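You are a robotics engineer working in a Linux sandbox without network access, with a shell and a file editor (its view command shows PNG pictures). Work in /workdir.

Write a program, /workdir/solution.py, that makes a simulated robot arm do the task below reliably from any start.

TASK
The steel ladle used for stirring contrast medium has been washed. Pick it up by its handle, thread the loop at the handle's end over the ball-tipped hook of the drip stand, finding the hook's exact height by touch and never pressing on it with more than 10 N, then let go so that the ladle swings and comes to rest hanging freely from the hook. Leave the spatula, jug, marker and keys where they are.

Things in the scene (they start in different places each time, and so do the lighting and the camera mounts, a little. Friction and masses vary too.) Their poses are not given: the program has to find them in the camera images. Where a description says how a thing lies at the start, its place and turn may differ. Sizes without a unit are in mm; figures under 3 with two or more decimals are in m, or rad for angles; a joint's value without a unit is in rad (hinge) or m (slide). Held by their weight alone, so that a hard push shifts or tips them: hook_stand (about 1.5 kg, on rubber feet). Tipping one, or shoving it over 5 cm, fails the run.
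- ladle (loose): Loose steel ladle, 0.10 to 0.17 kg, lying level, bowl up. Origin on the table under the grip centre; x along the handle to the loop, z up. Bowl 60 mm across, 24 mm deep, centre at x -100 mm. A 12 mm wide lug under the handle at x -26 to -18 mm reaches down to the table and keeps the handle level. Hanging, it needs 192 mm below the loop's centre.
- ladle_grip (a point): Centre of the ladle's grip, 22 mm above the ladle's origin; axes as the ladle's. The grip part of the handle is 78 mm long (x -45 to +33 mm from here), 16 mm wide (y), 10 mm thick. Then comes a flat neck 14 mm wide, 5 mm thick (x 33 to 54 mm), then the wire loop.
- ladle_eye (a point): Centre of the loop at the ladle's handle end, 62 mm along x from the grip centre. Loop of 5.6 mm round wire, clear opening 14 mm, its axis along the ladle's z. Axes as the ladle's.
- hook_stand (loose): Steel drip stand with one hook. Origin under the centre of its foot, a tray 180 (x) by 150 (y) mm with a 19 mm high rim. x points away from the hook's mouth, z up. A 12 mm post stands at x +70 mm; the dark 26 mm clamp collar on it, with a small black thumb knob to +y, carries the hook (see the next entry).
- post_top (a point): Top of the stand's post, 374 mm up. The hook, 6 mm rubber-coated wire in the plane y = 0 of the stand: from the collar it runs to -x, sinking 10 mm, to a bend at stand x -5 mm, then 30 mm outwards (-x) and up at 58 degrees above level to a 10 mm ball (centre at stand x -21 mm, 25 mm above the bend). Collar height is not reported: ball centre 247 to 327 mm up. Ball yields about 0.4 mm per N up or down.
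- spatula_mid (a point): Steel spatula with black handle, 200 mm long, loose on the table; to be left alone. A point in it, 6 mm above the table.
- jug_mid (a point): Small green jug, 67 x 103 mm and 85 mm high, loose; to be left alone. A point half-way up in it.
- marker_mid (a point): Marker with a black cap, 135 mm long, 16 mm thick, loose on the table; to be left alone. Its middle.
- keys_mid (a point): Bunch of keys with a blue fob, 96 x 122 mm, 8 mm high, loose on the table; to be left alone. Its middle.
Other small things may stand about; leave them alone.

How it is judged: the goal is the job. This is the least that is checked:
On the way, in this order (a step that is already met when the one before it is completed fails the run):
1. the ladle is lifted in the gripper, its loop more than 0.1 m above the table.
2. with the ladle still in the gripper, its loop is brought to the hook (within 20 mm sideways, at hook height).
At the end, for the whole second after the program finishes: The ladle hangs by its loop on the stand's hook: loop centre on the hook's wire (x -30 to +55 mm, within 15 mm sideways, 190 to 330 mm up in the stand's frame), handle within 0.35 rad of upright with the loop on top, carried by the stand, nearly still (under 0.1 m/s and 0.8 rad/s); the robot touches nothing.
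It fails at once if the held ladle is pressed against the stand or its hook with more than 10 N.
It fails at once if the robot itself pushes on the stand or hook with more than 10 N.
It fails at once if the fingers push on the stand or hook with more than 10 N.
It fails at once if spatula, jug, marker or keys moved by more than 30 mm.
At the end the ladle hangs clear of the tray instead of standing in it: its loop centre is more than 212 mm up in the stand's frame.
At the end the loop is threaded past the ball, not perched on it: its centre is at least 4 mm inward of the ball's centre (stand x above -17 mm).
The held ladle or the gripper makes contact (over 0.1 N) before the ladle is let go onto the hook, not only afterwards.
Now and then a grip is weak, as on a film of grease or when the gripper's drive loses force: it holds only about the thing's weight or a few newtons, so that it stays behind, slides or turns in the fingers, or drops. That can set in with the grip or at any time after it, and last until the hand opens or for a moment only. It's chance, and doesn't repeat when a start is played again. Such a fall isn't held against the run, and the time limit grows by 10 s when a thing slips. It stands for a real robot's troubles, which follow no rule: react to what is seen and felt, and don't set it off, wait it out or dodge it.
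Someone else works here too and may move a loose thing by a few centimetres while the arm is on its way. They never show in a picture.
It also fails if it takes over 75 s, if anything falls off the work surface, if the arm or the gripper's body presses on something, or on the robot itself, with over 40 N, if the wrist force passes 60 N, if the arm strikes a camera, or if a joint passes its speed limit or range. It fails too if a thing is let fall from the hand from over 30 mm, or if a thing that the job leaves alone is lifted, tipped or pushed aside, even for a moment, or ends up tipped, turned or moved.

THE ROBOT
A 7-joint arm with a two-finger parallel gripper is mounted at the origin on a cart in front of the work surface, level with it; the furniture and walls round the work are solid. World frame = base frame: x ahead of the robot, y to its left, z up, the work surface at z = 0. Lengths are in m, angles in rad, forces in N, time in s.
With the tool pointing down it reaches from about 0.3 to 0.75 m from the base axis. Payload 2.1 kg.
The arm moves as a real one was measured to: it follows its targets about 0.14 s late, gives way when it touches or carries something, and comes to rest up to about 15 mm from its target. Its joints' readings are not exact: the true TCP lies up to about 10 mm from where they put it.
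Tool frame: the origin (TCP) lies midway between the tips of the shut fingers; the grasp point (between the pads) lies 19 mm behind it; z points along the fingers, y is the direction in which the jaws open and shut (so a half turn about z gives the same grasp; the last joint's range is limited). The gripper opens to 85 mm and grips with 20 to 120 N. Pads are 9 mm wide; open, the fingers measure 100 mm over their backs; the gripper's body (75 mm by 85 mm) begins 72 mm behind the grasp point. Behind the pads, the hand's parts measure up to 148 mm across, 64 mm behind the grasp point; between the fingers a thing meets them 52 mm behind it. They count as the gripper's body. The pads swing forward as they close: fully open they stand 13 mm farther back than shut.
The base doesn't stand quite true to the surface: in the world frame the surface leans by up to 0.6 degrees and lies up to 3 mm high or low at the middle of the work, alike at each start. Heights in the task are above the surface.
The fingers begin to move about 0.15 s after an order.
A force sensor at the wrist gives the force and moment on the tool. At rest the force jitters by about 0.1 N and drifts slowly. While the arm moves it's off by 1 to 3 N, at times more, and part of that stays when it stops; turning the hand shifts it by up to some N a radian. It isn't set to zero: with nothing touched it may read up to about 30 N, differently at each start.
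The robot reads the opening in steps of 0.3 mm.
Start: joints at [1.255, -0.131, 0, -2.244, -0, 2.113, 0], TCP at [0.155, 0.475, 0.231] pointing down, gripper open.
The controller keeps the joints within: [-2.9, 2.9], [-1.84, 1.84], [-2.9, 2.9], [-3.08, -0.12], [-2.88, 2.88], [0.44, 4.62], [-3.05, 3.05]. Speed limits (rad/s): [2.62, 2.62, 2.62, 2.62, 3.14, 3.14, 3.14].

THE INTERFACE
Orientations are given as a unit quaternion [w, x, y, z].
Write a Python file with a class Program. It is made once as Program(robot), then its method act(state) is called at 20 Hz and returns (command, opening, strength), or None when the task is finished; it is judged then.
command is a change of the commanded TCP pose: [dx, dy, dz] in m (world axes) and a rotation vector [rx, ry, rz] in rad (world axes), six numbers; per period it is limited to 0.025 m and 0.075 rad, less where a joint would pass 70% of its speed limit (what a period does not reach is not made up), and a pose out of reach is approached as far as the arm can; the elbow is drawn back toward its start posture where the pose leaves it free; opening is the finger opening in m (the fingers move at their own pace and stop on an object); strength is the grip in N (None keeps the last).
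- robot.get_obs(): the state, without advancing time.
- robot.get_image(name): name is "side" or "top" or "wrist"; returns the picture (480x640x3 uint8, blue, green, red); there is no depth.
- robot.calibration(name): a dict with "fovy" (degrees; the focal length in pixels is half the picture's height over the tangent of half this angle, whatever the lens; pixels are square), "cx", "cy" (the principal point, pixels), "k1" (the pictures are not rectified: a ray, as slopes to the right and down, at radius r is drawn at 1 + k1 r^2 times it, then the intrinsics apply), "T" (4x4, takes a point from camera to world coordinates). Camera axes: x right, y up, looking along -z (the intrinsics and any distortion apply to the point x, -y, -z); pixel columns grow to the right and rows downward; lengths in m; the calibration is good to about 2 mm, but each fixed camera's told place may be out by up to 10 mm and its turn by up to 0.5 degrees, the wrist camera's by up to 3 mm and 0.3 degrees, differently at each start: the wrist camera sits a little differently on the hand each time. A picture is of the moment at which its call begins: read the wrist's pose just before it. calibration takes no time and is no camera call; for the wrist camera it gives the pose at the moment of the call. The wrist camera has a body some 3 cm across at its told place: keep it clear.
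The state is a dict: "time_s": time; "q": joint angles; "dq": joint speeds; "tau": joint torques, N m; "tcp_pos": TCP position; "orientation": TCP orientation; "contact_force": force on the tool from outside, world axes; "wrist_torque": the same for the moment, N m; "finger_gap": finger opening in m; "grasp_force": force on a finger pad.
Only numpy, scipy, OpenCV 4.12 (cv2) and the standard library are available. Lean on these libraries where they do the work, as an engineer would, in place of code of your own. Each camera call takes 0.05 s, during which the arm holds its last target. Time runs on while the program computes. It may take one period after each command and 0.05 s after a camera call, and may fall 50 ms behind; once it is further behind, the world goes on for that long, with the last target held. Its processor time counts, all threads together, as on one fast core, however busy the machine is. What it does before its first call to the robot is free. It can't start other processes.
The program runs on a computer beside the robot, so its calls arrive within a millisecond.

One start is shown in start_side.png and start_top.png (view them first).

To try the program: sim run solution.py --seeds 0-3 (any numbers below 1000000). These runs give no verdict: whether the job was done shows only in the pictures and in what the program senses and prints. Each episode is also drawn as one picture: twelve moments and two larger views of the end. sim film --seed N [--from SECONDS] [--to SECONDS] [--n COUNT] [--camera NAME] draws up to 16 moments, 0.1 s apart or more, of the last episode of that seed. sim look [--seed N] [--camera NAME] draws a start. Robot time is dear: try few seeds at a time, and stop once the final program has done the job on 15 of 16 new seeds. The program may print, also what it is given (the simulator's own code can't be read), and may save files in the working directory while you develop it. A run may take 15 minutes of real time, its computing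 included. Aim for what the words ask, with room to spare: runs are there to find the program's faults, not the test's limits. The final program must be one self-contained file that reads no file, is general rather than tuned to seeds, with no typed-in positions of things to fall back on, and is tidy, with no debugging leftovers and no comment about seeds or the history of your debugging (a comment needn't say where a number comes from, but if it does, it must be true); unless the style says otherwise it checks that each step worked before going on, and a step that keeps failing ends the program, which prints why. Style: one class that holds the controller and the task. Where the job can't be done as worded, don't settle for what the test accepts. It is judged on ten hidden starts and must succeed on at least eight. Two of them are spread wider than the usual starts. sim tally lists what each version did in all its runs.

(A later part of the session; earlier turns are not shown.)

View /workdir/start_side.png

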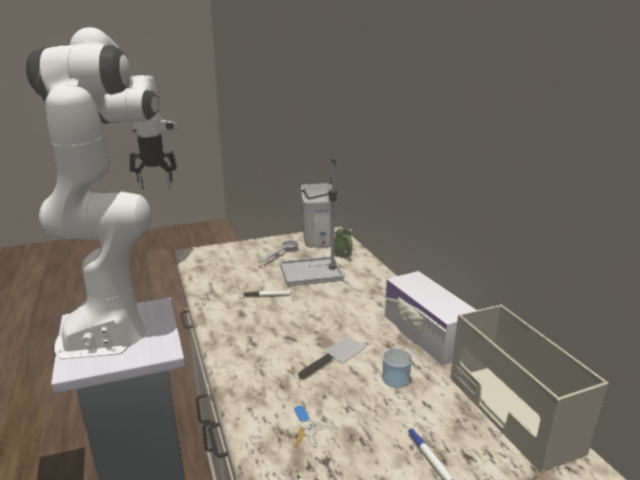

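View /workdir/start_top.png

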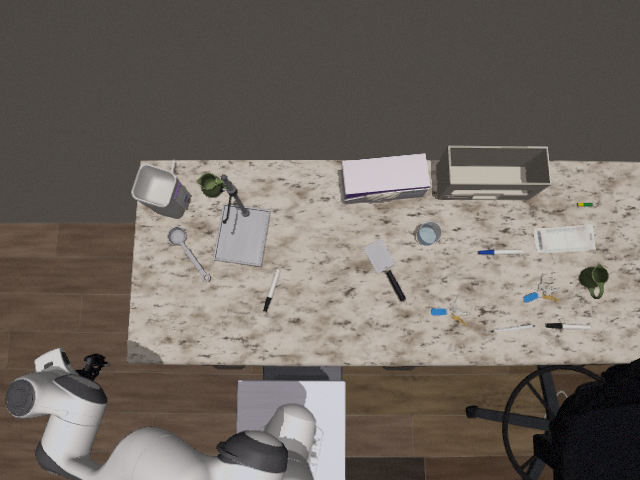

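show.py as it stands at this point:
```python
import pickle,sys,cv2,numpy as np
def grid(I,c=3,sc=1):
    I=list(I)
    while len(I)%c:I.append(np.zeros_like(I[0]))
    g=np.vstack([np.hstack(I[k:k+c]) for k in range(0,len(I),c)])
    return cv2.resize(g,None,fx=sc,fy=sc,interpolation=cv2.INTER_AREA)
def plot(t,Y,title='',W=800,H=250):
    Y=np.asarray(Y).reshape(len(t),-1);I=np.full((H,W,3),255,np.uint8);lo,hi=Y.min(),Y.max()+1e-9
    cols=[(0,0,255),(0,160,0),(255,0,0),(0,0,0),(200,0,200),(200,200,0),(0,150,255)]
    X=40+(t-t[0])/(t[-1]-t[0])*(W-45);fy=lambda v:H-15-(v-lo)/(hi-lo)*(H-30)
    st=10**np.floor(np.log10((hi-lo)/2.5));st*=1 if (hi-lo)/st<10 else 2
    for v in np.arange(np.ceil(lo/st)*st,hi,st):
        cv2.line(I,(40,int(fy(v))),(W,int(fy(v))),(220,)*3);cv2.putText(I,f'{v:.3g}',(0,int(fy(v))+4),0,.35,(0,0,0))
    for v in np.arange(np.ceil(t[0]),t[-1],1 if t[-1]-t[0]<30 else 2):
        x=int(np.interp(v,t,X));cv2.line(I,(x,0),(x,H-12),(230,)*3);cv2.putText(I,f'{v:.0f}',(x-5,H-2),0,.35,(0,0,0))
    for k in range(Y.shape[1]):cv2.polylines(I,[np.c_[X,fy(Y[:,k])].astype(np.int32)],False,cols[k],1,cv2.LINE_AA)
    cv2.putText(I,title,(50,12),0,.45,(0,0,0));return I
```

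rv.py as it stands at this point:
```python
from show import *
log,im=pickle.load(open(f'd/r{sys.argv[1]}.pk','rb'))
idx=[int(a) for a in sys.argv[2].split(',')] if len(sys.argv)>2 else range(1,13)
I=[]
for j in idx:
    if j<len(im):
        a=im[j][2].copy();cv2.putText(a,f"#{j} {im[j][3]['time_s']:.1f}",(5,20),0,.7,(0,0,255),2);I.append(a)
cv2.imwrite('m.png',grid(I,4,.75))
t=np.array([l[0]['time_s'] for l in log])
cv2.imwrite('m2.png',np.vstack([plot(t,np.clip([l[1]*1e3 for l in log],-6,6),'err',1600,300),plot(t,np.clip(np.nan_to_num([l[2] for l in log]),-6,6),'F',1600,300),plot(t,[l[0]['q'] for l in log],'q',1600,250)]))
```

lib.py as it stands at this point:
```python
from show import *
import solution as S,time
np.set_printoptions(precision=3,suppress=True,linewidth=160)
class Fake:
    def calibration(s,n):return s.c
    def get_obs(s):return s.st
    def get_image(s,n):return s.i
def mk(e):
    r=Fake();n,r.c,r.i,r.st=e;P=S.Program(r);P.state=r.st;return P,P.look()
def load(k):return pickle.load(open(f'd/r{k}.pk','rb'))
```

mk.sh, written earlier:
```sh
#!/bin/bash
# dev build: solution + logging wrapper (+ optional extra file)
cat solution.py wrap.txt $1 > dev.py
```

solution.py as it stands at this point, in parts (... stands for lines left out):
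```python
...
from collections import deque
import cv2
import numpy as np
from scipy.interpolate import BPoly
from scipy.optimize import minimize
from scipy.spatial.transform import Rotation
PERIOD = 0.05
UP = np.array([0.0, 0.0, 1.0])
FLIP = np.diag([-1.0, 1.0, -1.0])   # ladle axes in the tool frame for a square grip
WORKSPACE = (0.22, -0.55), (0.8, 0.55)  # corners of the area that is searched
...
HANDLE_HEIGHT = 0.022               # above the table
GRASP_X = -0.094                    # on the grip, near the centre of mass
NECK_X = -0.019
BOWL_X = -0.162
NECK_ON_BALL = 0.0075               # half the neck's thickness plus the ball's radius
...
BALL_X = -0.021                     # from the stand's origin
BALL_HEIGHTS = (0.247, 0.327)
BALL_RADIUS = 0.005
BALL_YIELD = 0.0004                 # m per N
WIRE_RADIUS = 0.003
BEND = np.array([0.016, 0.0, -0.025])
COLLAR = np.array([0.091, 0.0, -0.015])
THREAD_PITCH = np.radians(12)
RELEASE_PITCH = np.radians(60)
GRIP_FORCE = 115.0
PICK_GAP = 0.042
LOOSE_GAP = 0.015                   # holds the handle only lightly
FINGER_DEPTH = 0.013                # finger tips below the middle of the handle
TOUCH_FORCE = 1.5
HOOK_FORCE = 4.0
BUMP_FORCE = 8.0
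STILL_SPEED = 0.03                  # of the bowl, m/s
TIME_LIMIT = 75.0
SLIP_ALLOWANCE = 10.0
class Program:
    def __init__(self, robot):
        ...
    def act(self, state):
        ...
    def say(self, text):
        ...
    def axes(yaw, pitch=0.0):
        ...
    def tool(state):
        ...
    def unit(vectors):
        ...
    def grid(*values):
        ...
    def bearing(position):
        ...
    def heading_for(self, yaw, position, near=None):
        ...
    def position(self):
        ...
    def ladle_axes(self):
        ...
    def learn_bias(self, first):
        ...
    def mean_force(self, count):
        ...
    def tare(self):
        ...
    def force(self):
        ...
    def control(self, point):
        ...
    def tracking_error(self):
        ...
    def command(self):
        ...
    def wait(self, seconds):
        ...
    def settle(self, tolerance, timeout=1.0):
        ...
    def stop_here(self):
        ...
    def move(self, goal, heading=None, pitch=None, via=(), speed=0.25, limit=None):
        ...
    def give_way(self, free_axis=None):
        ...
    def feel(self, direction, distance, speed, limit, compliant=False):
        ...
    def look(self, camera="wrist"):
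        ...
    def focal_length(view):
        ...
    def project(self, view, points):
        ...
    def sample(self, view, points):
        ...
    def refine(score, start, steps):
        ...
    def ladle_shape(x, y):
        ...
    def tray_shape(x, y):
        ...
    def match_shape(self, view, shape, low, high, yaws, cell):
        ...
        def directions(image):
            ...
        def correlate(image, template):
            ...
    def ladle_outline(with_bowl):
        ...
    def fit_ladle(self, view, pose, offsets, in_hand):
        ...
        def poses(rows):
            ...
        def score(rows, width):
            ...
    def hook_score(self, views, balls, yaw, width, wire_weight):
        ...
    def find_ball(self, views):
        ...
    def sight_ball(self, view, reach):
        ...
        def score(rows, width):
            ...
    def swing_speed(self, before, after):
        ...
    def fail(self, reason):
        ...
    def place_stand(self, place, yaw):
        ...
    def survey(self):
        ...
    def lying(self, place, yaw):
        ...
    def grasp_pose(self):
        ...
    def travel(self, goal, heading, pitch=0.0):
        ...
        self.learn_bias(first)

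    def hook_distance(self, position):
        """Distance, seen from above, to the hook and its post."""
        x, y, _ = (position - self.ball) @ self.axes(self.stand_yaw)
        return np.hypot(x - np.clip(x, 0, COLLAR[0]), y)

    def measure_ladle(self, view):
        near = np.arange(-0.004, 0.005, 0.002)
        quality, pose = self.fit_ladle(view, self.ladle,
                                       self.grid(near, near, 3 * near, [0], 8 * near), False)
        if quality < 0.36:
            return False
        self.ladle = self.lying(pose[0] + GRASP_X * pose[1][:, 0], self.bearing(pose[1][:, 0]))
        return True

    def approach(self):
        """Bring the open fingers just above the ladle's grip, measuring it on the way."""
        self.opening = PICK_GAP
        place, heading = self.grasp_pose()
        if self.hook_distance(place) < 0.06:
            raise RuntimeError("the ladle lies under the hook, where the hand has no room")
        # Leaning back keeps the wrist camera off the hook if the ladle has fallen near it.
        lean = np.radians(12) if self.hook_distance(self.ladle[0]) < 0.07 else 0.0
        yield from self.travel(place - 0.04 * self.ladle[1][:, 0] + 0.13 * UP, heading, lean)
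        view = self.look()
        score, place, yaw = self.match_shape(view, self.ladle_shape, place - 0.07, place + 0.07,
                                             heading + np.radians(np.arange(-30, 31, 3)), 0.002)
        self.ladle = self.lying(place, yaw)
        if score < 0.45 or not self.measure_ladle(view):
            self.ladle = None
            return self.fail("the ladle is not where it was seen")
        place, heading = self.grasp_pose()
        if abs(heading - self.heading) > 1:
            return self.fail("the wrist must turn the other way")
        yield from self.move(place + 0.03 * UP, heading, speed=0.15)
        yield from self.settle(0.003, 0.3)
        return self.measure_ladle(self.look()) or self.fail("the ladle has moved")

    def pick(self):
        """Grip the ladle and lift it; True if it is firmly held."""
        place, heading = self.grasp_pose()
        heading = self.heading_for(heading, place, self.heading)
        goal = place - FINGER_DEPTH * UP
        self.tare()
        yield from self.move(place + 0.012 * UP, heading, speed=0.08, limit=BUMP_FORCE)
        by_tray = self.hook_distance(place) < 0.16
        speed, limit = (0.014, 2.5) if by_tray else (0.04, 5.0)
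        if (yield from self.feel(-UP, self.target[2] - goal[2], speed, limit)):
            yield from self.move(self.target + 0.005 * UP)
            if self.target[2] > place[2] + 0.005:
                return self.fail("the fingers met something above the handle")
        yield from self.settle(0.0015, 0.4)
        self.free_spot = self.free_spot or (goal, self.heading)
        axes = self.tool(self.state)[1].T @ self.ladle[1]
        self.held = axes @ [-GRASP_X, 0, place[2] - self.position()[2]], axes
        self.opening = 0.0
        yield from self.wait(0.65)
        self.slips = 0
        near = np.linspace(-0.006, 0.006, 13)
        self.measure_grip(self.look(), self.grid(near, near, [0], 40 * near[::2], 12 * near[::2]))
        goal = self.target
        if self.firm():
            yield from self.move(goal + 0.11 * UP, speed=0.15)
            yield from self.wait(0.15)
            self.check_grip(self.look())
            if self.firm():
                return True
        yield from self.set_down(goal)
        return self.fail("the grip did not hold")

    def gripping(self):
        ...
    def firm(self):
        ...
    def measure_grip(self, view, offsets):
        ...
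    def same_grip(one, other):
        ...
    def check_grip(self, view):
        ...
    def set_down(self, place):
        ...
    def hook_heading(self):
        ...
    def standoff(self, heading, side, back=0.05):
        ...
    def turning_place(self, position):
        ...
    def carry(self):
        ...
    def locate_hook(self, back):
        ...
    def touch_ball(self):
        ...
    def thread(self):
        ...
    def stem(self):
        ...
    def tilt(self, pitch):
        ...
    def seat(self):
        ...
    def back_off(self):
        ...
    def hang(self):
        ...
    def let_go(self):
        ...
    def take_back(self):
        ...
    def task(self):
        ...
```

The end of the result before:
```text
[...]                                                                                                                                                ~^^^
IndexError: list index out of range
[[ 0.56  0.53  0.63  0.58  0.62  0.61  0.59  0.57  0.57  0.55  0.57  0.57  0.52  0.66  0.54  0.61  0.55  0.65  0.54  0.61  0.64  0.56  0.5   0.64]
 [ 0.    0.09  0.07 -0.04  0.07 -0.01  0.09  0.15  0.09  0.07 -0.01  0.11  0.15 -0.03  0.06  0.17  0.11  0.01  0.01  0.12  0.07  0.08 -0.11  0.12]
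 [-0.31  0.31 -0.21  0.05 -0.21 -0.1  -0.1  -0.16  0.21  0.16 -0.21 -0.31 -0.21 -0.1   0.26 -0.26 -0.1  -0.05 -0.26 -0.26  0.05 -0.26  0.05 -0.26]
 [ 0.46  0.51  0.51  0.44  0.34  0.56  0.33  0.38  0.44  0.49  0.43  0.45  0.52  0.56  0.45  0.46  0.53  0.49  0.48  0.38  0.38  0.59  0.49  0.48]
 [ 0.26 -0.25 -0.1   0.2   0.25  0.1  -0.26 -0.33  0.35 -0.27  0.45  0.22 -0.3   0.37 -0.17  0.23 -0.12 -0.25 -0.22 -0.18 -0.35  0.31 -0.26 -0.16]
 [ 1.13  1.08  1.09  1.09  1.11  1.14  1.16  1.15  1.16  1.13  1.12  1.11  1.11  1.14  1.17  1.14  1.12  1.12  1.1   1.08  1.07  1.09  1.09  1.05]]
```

```bash
cd /workdir; cat > ends.py <<'E'
from show import *
import glob,re
I=[]
for s in sys.argv[1:]:
    f=max(glob.glob(f'pics/film_*_{s}.png'),key=lambda f:int(f.split('_')[1]));a=cv2.imread(f)[675:]
    b=np.hstack([cv2.resize(a[40:340,210:390],None,fx=1.5,fy=1.5,interpolation=cv2.INTER_CUBIC),cv2.resize(a[100:380,690:1070],(610,450))]);cv2.putText(b,s,(5,25),0,.9,(0,0,255),2);I.append(b)
cv2.imwrite('m.png',grid(I,2))
E
sim run solution.py --seeds 1000-1007 | grep -v drawn; python3 ends.py $(seq 1000 1007)
```

View /workdir/m.png

```text
seed 1000: ran (46.85 s, 1.35 s of it while the program computed)
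  peaks (forces smoothed over 0.04 s; joint_speed as a share of its limit): {'wrist_N': 3.74, 'joint_speed': 0.4}; upsets: ['ladle was moved 30 mm at 3.9 s']
  printed:
     18.8 s  felt the ball 298 mm up
     45.5 s  the ladle hangs at rest on the hook
seed 1001: ran (46.88 s, 1.43 s of it while the program computed)
  peaks (forces smoothed over 0.04 s; joint_speed as a share of its limit): {'wrist_N': 22.19, 'joint_speed': 0.46}; upsets: ['ladle was moved 31 mm at 4.4 s']
  printed:
     19.1 s  felt the ball 259 mm up
     45.5 s  the ladle hangs at rest on the hook
seed 1002: ran (46.91 s, 1.36 s of it while the program computed)
  peaks (forces smoothed over 0.04 s; joint_speed as a share of its limit): {'wrist_N': 4.99, 'joint_speed': 0.49}
  printed:
     19.9 s  felt the ball 285 mm up
     45.6 s  the ladle hangs at rest on the hook
seed 1003: ran (48.28 s, 1.33 s of it while the program computed)
  peaks (forces smoothed over 0.04 s; joint_speed as a share of its limit): {'wrist_N': 4.32, 'joint_speed': 0.4}; upsets: ['ladle was moved 34 mm at 3.6 s']
  printed:
     21.1 s  felt the ball 315 mm up
     46.9 s  the ladle hangs at rest on the hook
seed 1004: ran (49.73 s, 1.48 s of it while the program computed)
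  peaks (forces smoothed over 0.04 s; joint_speed as a share of its limit): {'wrist_N': 3.93, 'joint_speed': 0.49}; upsets: ['hook_stand was moved 32 mm at 5.7 s']
  printed:
     15.3 s  the hook is not to be seen
     23.0 s  felt the ball 306 mm up
     48.4 s  the ladle hangs at rest on the hook
seed 1005: ran (51.28 s, 1.53 s of it while the program computed)
  peaks (forces smoothed over 0.04 s; joint_speed as a share of its limit): {'wrist_N': 5.09, 'joint_speed': 0.36}
  printed:
     22.7 s  felt the ball 322 mm up
     49.9 s  the ladle hangs at rest on the hook
seed 1006: ran (44.67 s, 1.47 s of it while the program computed)
  peaks (forces smoothed over 0.04 s; joint_speed as a share of its limit): {'wrist_N': 4.83, 'joint_speed': 0.55}; upsets: ['ladle was moved 27 mm at 3.9 s']
  printed:
     17.5 s  felt the ball 317 mm up
     43.3 s  the ladle hangs at rest on the hook
seed 1007: ran (54.17 s, 1.42 s of it while the program computed)
  peaks (forces smoothed over 0.04 s; joint_speed as a share of its limit): {'wrist_N': 5.02, 'joint_speed': 0.43}; upsets: ['ladle was moved 19 mm at 3.8 s']
  printed:
     18.4 s  felt the ball 304 mm up
     52.8 s  the ladle hangs at rest on the hook
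8 run
```

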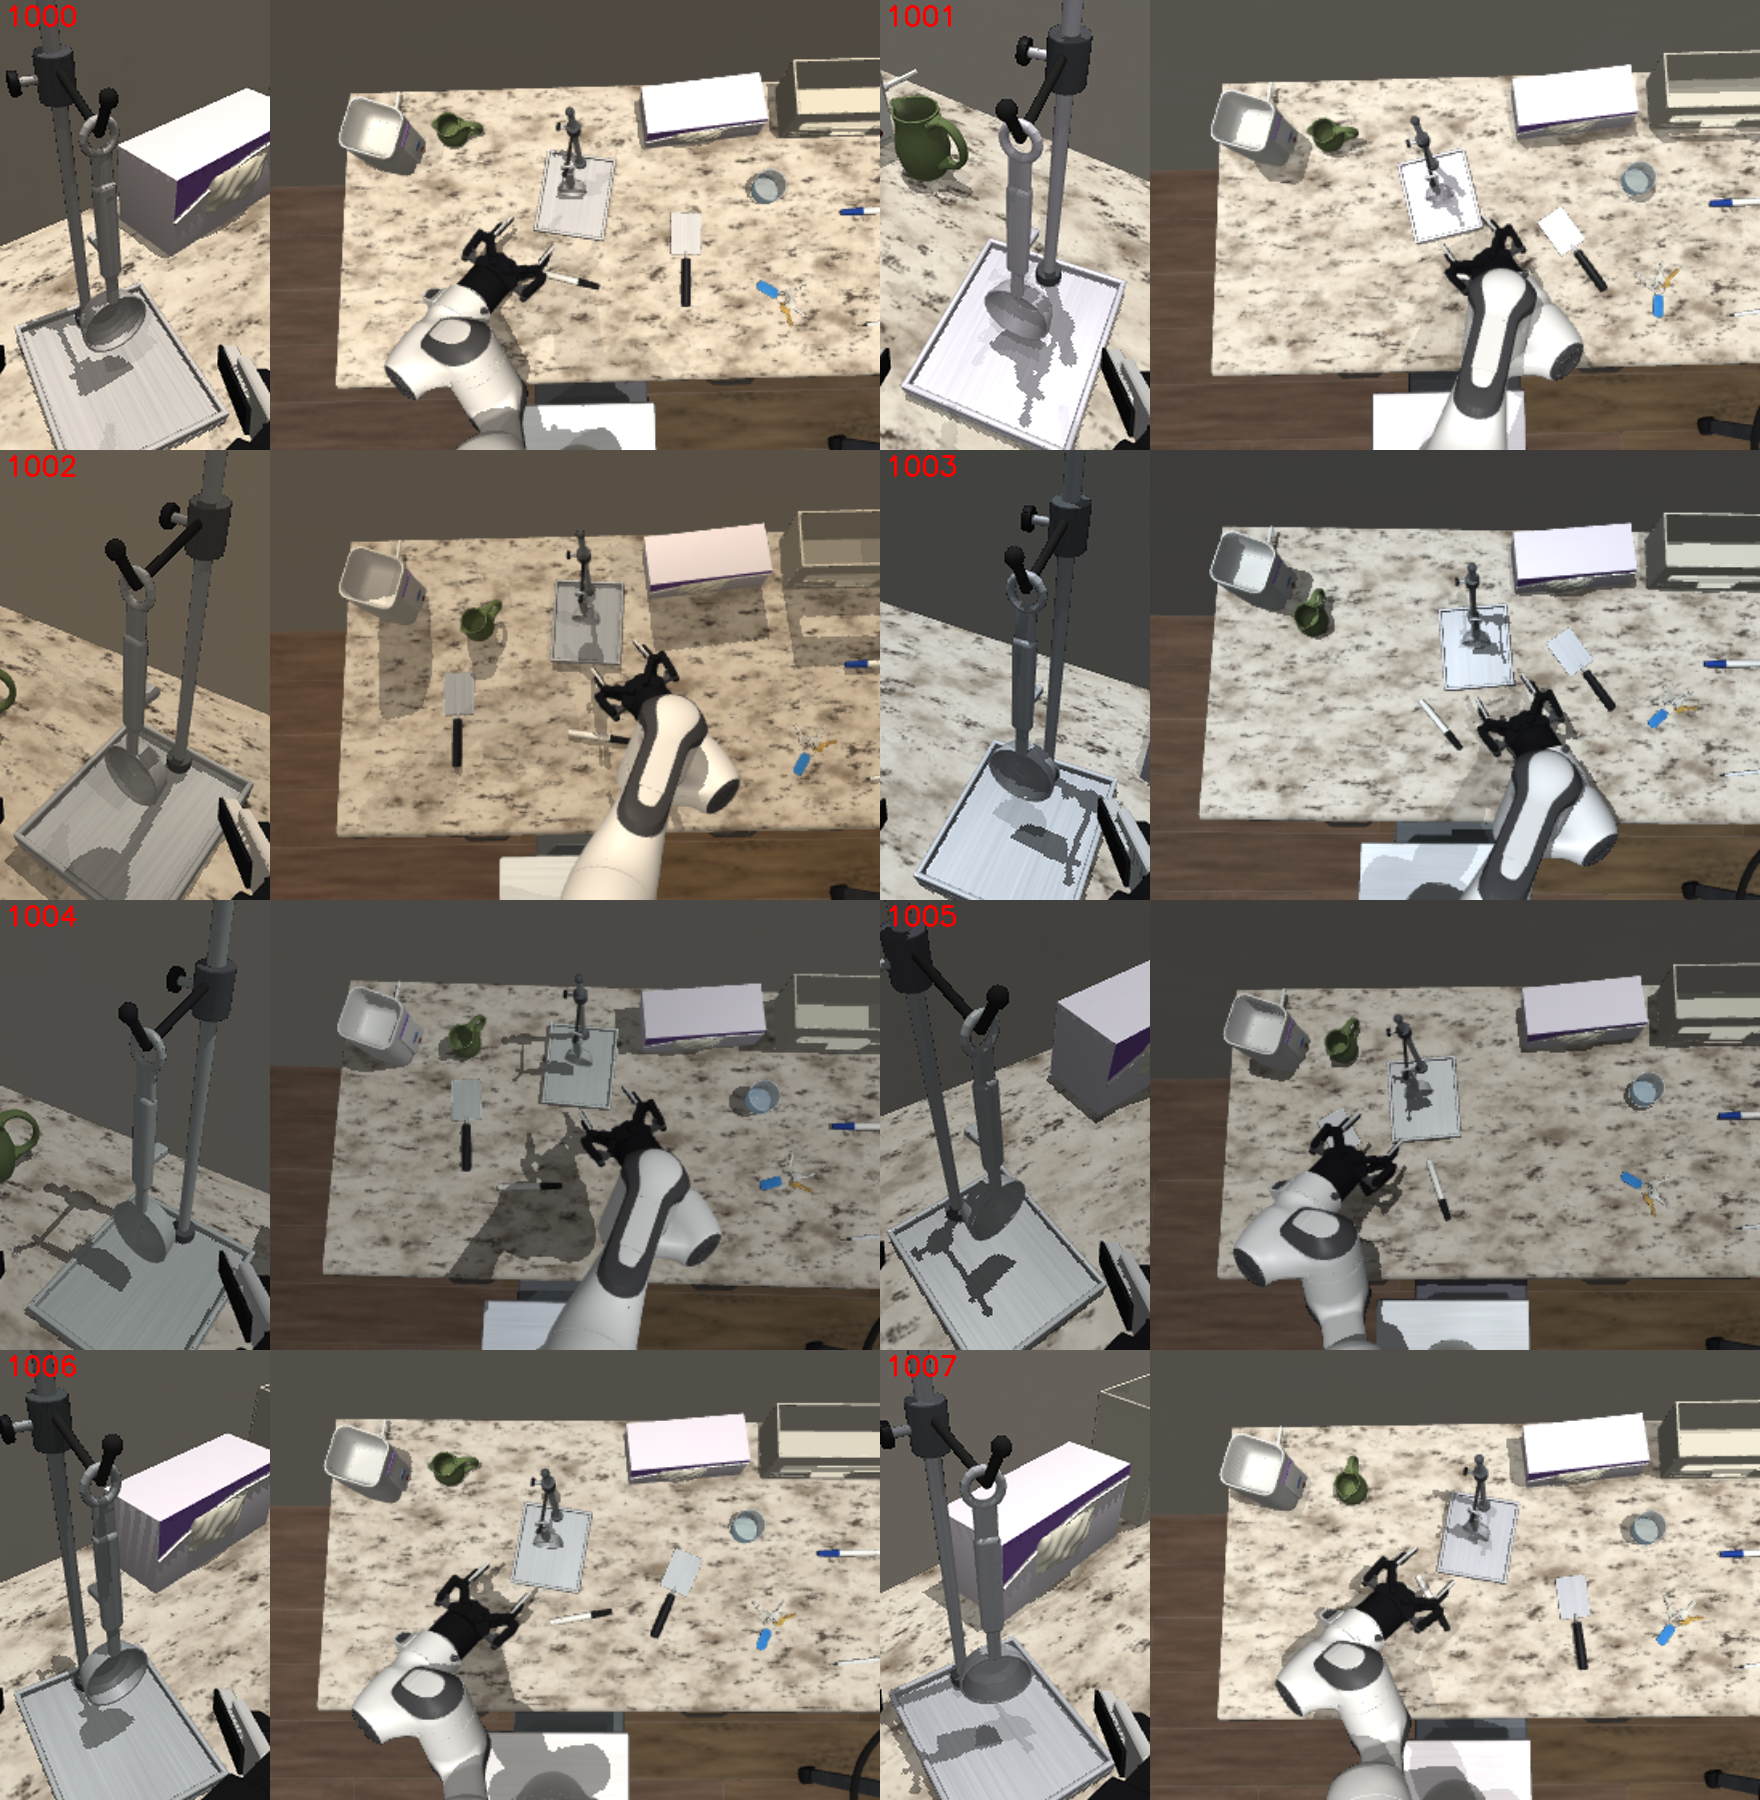

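```bash
cd /workdir; cp pics/film_*_1001.png keep1001.png; ./mk.sh; sim run dev.py --seeds 1001 | tee o.txt; k=$(grep -o 'log [0-9]*' o.txt | cut -c5-); python3 rv.py $k 1,2,3,4,5,6,7,8
```

View /workdir/m2.png

View /workdir/m.png

```text
seed 1001: ran (46.59 s, 1.44 s of it while the program computed)
  peaks (forces smoothed over 0.04 s; joint_speed as a share of its limit): {'wrist_N': 10.66, 'joint_speed': 0.48}; upsets: ['ladle was moved 31 mm at 4.4 s']
  printed:
     18.7 s  felt the ball 260 mm up
     45.2 s  the ladle hangs at rest on the hook
    log 819 q [-0.225 -0.352 -0.147 -2.799  1.519  2.435  0.883]
seed 1001 drawn, picture: /workdir/pics/film_37_1001.png
1 run
```

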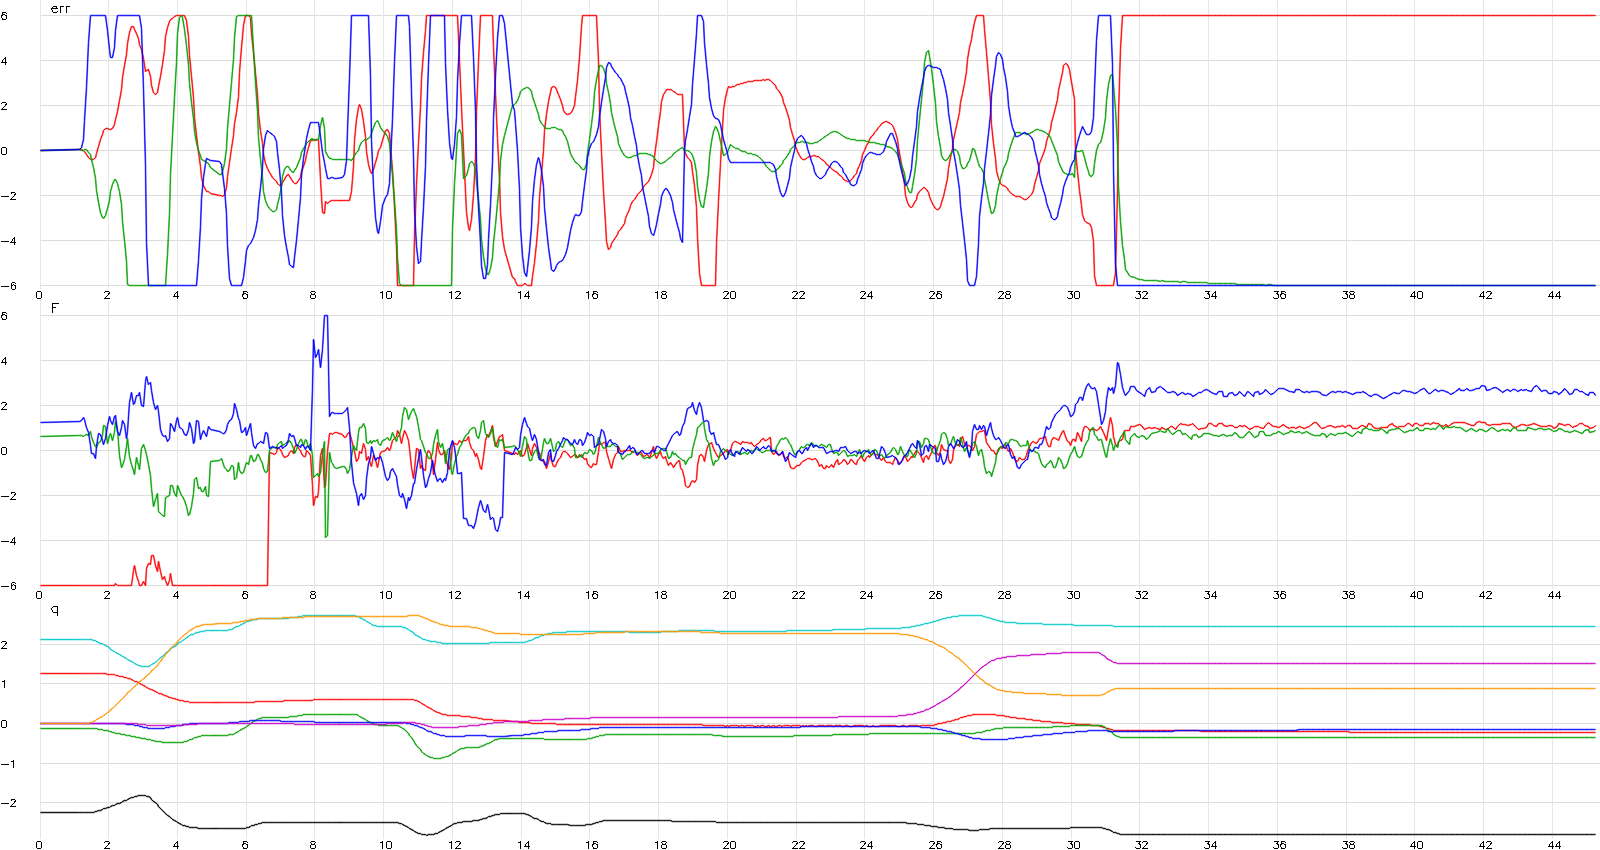

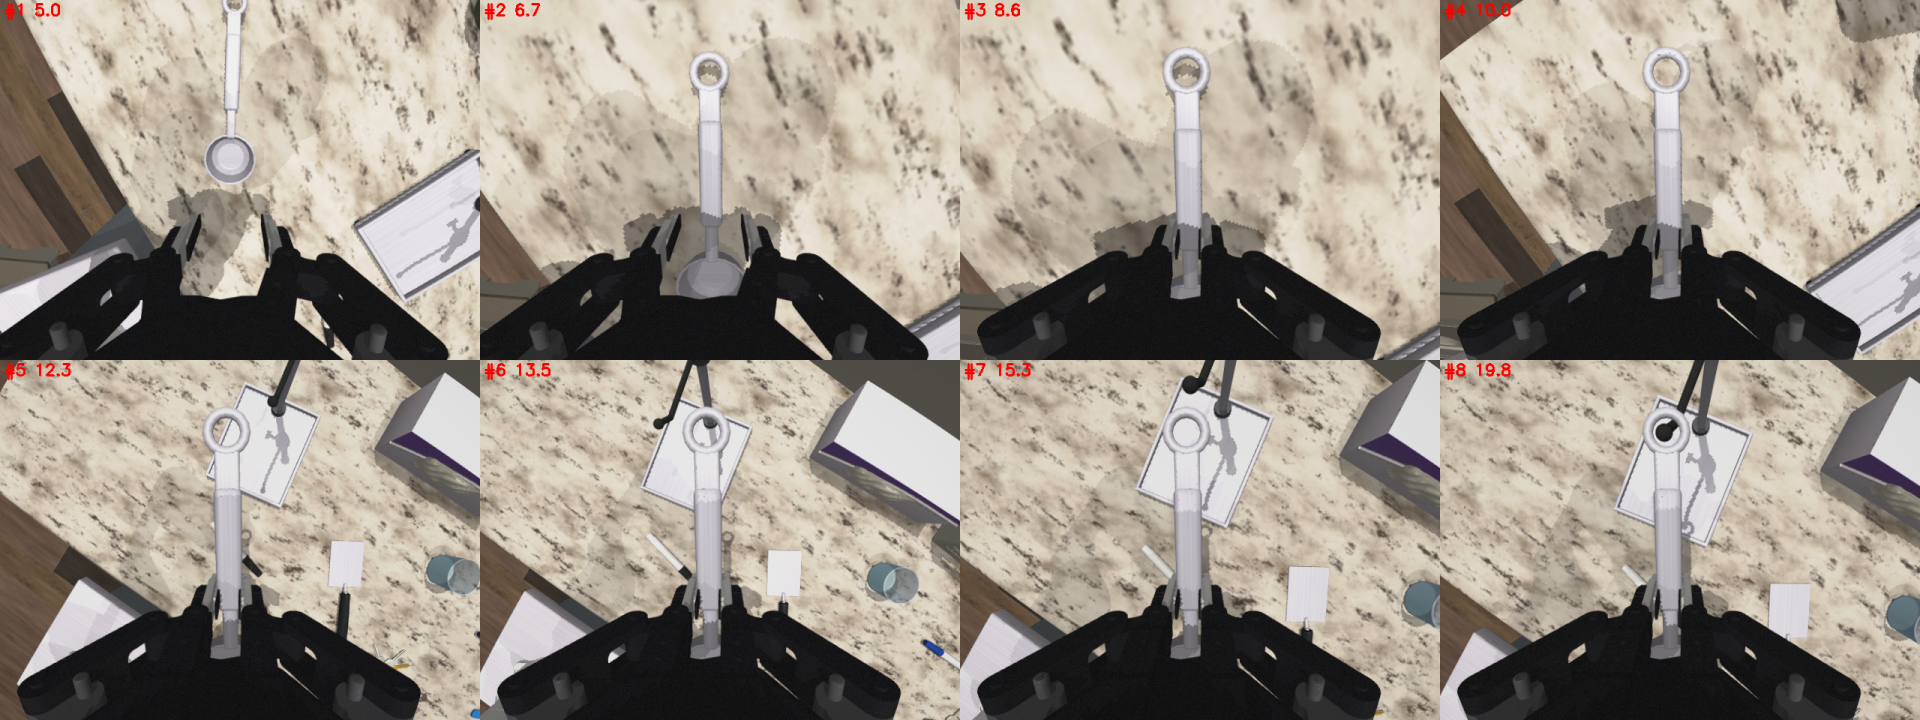

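```bash
cd /workdir; cat > t9.py <<'E'
from lib import *
for k in ('819','085','361','956','318','449','214','178'):
    log,im=load(k);P,v=mk(im[0]);P.survey();P.heading=4.4
    v=mk(im[1])[1];pl,h=P.grasp_pose();sc,pl,yaw=P.match_shape(v,P.ladle_shape,pl-.07,pl+.07,h+np.radians(np.arange(-30,31,3)),.002);P.ladle=P.lying(pl,yaw)
    out=[]
    for j in (1,2,2):
        v=mk(im[j])[1];near=np.arange(-0.004,0.005,0.002)
        q,pose=P.fit_ladle(v,P.ladle,P.grid(near,near,3*near,[0],8*near),False);P.measure_ladle(v);out.append(np.r_[q,P.ladle[0][2]*1e3,pose[1][2,0]])
    print(k,round(sc,2),*out,'grasp z',im[3][3]['tcp_pos'][2].round(4))
E
python3 t9.py
```

```text
819 0.79 [0.589 3.49  0.04 ] [ 0.462 15.963 -0.003] [ 0.626 28.388  0.022] grasp z 0.0052
085 0.79 [ 0.623 27.845  0.026] [ 0.58  27.309  0.026] [ 0.557 24.418  0.036] grasp z 0.0163
361 0.83 [ 0.735 26.942  0.029] [ 0.629 27.119  0.028] [ 0.629 27.153  0.028] grasp z 0.0168
956 0.83 [ 0.701 26.972  0.03 ] [ 0.673 27.162  0.03 ] [ 0.673 27.234  0.031] grasp z 0.0147
318 0.78 [ 0.67  29.006  0.022] [ 0.626 28.529  0.04 ] [ 0.628 29.008  0.044] grasp z 0.0168
449 0.83 [ 0.607 26.578  0.03 ] [ 0.599 29.726  0.037] [ 0.594 29.734  0.037] grasp z 0.0191
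214 0.79 [ 0.622 24.163  0.028] [ 0.619 24.776  0.028] [ 0.622 27.332  0.029] grasp z 0.013
178 0.77 [ 0.701 27.73   0.013] [ 0.67  27.912  0.011] [ 0.67  27.937  0.01 ] grasp z 0.0155
```

```bash
cd /workdir; cat ed.py - > ed1.py <<'E'
a=s.index("    def measure_ladle");b=s.index("    def approach")
s=s[:a]+'''    def measure_ladle(self, view):
        """Refit the lying ladle until the fit stops moving; True if it fits well."""
        near = np.arange(-0.004, 0.005, 0.002)
        offsets, pose = self.grid(near, near, 3 * near, [0], 8 * near), self.ladle
        for _ in range(4):
            quality, (loop, axes) = self.fit_ladle(view, pose, offsets, False)
            before, pose = pose, self.lying(loop + GRASP_X * axes[:, 0], self.bearing(axes[:, 0]))
            if np.linalg.norm(pose[0] - before[0]) < 0.003:
                break
        if quality > 0.36:
            self.ladle = pose
        return quality > 0.36

'''+s[b:]
rep("place - 0.04 * self.ladle[1][:, 0] + 0.13 * UP","place - 0.022 * self.ladle[1][:, 0] + 0.15 * UP")
rep('''        if (yield from self.feel(-UP, self.target[2] - goal[2], speed, limit)):
            yield from self.move(self.target + 0.005 * UP)
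            if self.target[2] > place[2] + 0.005:
                return self.fail("the fingers met something above the handle")
        yield from self.settle(0.0015, 0.4)
''','''        bumped = yield from self.feel(-UP, self.target[2] - goal[2], speed, limit)
        if not bumped:
            yield from self.settle(0.0015, 0.4)
        if bumped or self.force()[2] > 2.0:
            self.stop_here()
            yield from self.move(self.target + 0.005 * UP)  # the pads swing forward as they close
            if self.target[2] > place[2] + 0.005:
                return self.fail("the fingers met something above the handle")
            yield from self.settle(0.0015, 0.6)
''')
open('solution.py','w').write(s)
E
python3 ed1.py; python3 t9.py; sim run solution.py --seeds 2000-2007 | grep -v drawn; python3 ends.py $(seq 2000 2007)
```

View /workdir/m.png

```text
819 0.79 [0.589 3.385 0.04 ] [ 0.464 28.008 -0.01 ] [ 0.61  28.069  0.036] grasp z 0.0052
085 0.79 [ 0.623 27.951  0.026] [ 0.557 27.369  0.037] [ 0.558 24.851  0.037] grasp z 0.0163
361 0.83 [ 0.735 27.065  0.029] [ 0.628 27.137  0.029] [ 0.629 27.17   0.028] grasp z 0.0168
956 0.83 [ 0.701 26.96   0.03 ] [ 0.672 26.894  0.025] [ 0.671 26.83   0.021] grasp z 0.0147
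318 0.78 [ 0.67  28.902  0.022] [ 0.627 29.258  0.047] [ 0.626 28.615  0.039] grasp z 0.0168
449 0.83 [ 0.607 26.494  0.03 ] [ 0.599 29.911  0.035] [ 0.593 29.53   0.037] grasp z 0.0191
214 0.79 [ 0.622 24.277  0.028] [ 0.619 24.957  0.031] [ 0.618 25.119  0.032] grasp z 0.013
178 0.77 [ 0.701 27.861  0.013] [ 0.67  27.869  0.011] [ 0.669 28.014  0.012] grasp z 0.0155
seed 2000: ran (50.95 s, 2.1 s of it while the program computed)
  peaks (forces smoothed over 0.04 s; joint_speed as a share of its limit): {'wrist_N': 5.3, 'joint_speed': 0.44}; upsets: ['ladle was moved 18 mm at 3.5 s']
  printed:
      8.6 s  the grip did not hold
     22.6 s  felt the ball 308 mm up
     49.6 s  the ladle hangs at rest on the hook
seed 2001: ran (49.29 s, 1.44 s of it while the program computed)
  peaks (forces smoothed over 0.04 s; joint_speed as a share of its limit): {'wrist_N': 2.57, 'joint_speed': 0.47}
  printed:
     22.2 s  felt the ball 290 mm up
     47.9 s  the ladle hangs at rest on the hook
seed 2002: ran (44.28 s, 1.38 s of it while the program computed)
  peaks (forces smoothed over 0.04 s; joint_speed as a share of its limit): {'wrist_N': 6.23, 'joint_speed': 0.4}
  printed:
     19.1 s  felt the ball 310 mm up
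     42.9 s  the ladle hangs at rest on the hook
seed 2003: ran (46.1 s, 1.4 s of it while the program computed)
  peaks (forces smoothed over 0.04 s; joint_speed as a share of its limit): {'wrist_N': 4.13, 'joint_speed': 0.49}
  printed:
     19.1 s  felt the ball 331 mm up
     44.8 s  the ladle hangs at rest on the hook
seed 2004: ran (47.76 s, 1.56 s of it while the program computed)
  peaks (forces smoothed over 0.04 s; joint_speed as a share of its limit): {'wrist_N': 5.56, 'joint_speed': 0.35}; upsets: ['ladle was moved 35 mm at 4.8 s']
  printed:
     19.5 s  felt the ball 298 mm up
     46.4 s  the ladle hangs at rest on the hook
seed 2005: ran (48.43 s, 1.32 s of it while the program computed)
  peaks (forces smoothed over 0.04 s; joint_speed as a share of its limit): {'wrist_N': 4.8, 'joint_speed': 0.41}; upsets: ['ladle was moved 27 mm at 5.1 s']
  printed:
     20.6 s  felt the ball 257 mm up
     47.1 s  the ladle hangs at rest on the hook
seed 2006: ran (48.54 s, 1.44 s of it while the program computed)
  peaks (forces smoothed over 0.04 s; joint_speed as a share of its limit): {'wrist_N': 7.12, 'joint_speed': 0.41}; upsets: ['ladle was moved 24 mm at 4.8 s']
  printed:
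     19.0 s  felt the ball 278 mm up
     47.2 s  the ladle hangs at rest on the hook
seed 2007: ran (64.33 s, 2.62 s of it while the program computed)
  peaks (forces smoothed over 0.04 s; joint_speed as a share of its limit): {'wrist_N': 4.81, 'joint_speed': 0.41}; upsets: ['ladle was moved 34 mm at 5.0 s']
  printed:
     11.9 s  the grip has slipped or weakened
     37.2 s  felt the ball 278 mm up
     63.0 s  the ladle hangs at rest on the hook
8 run
```

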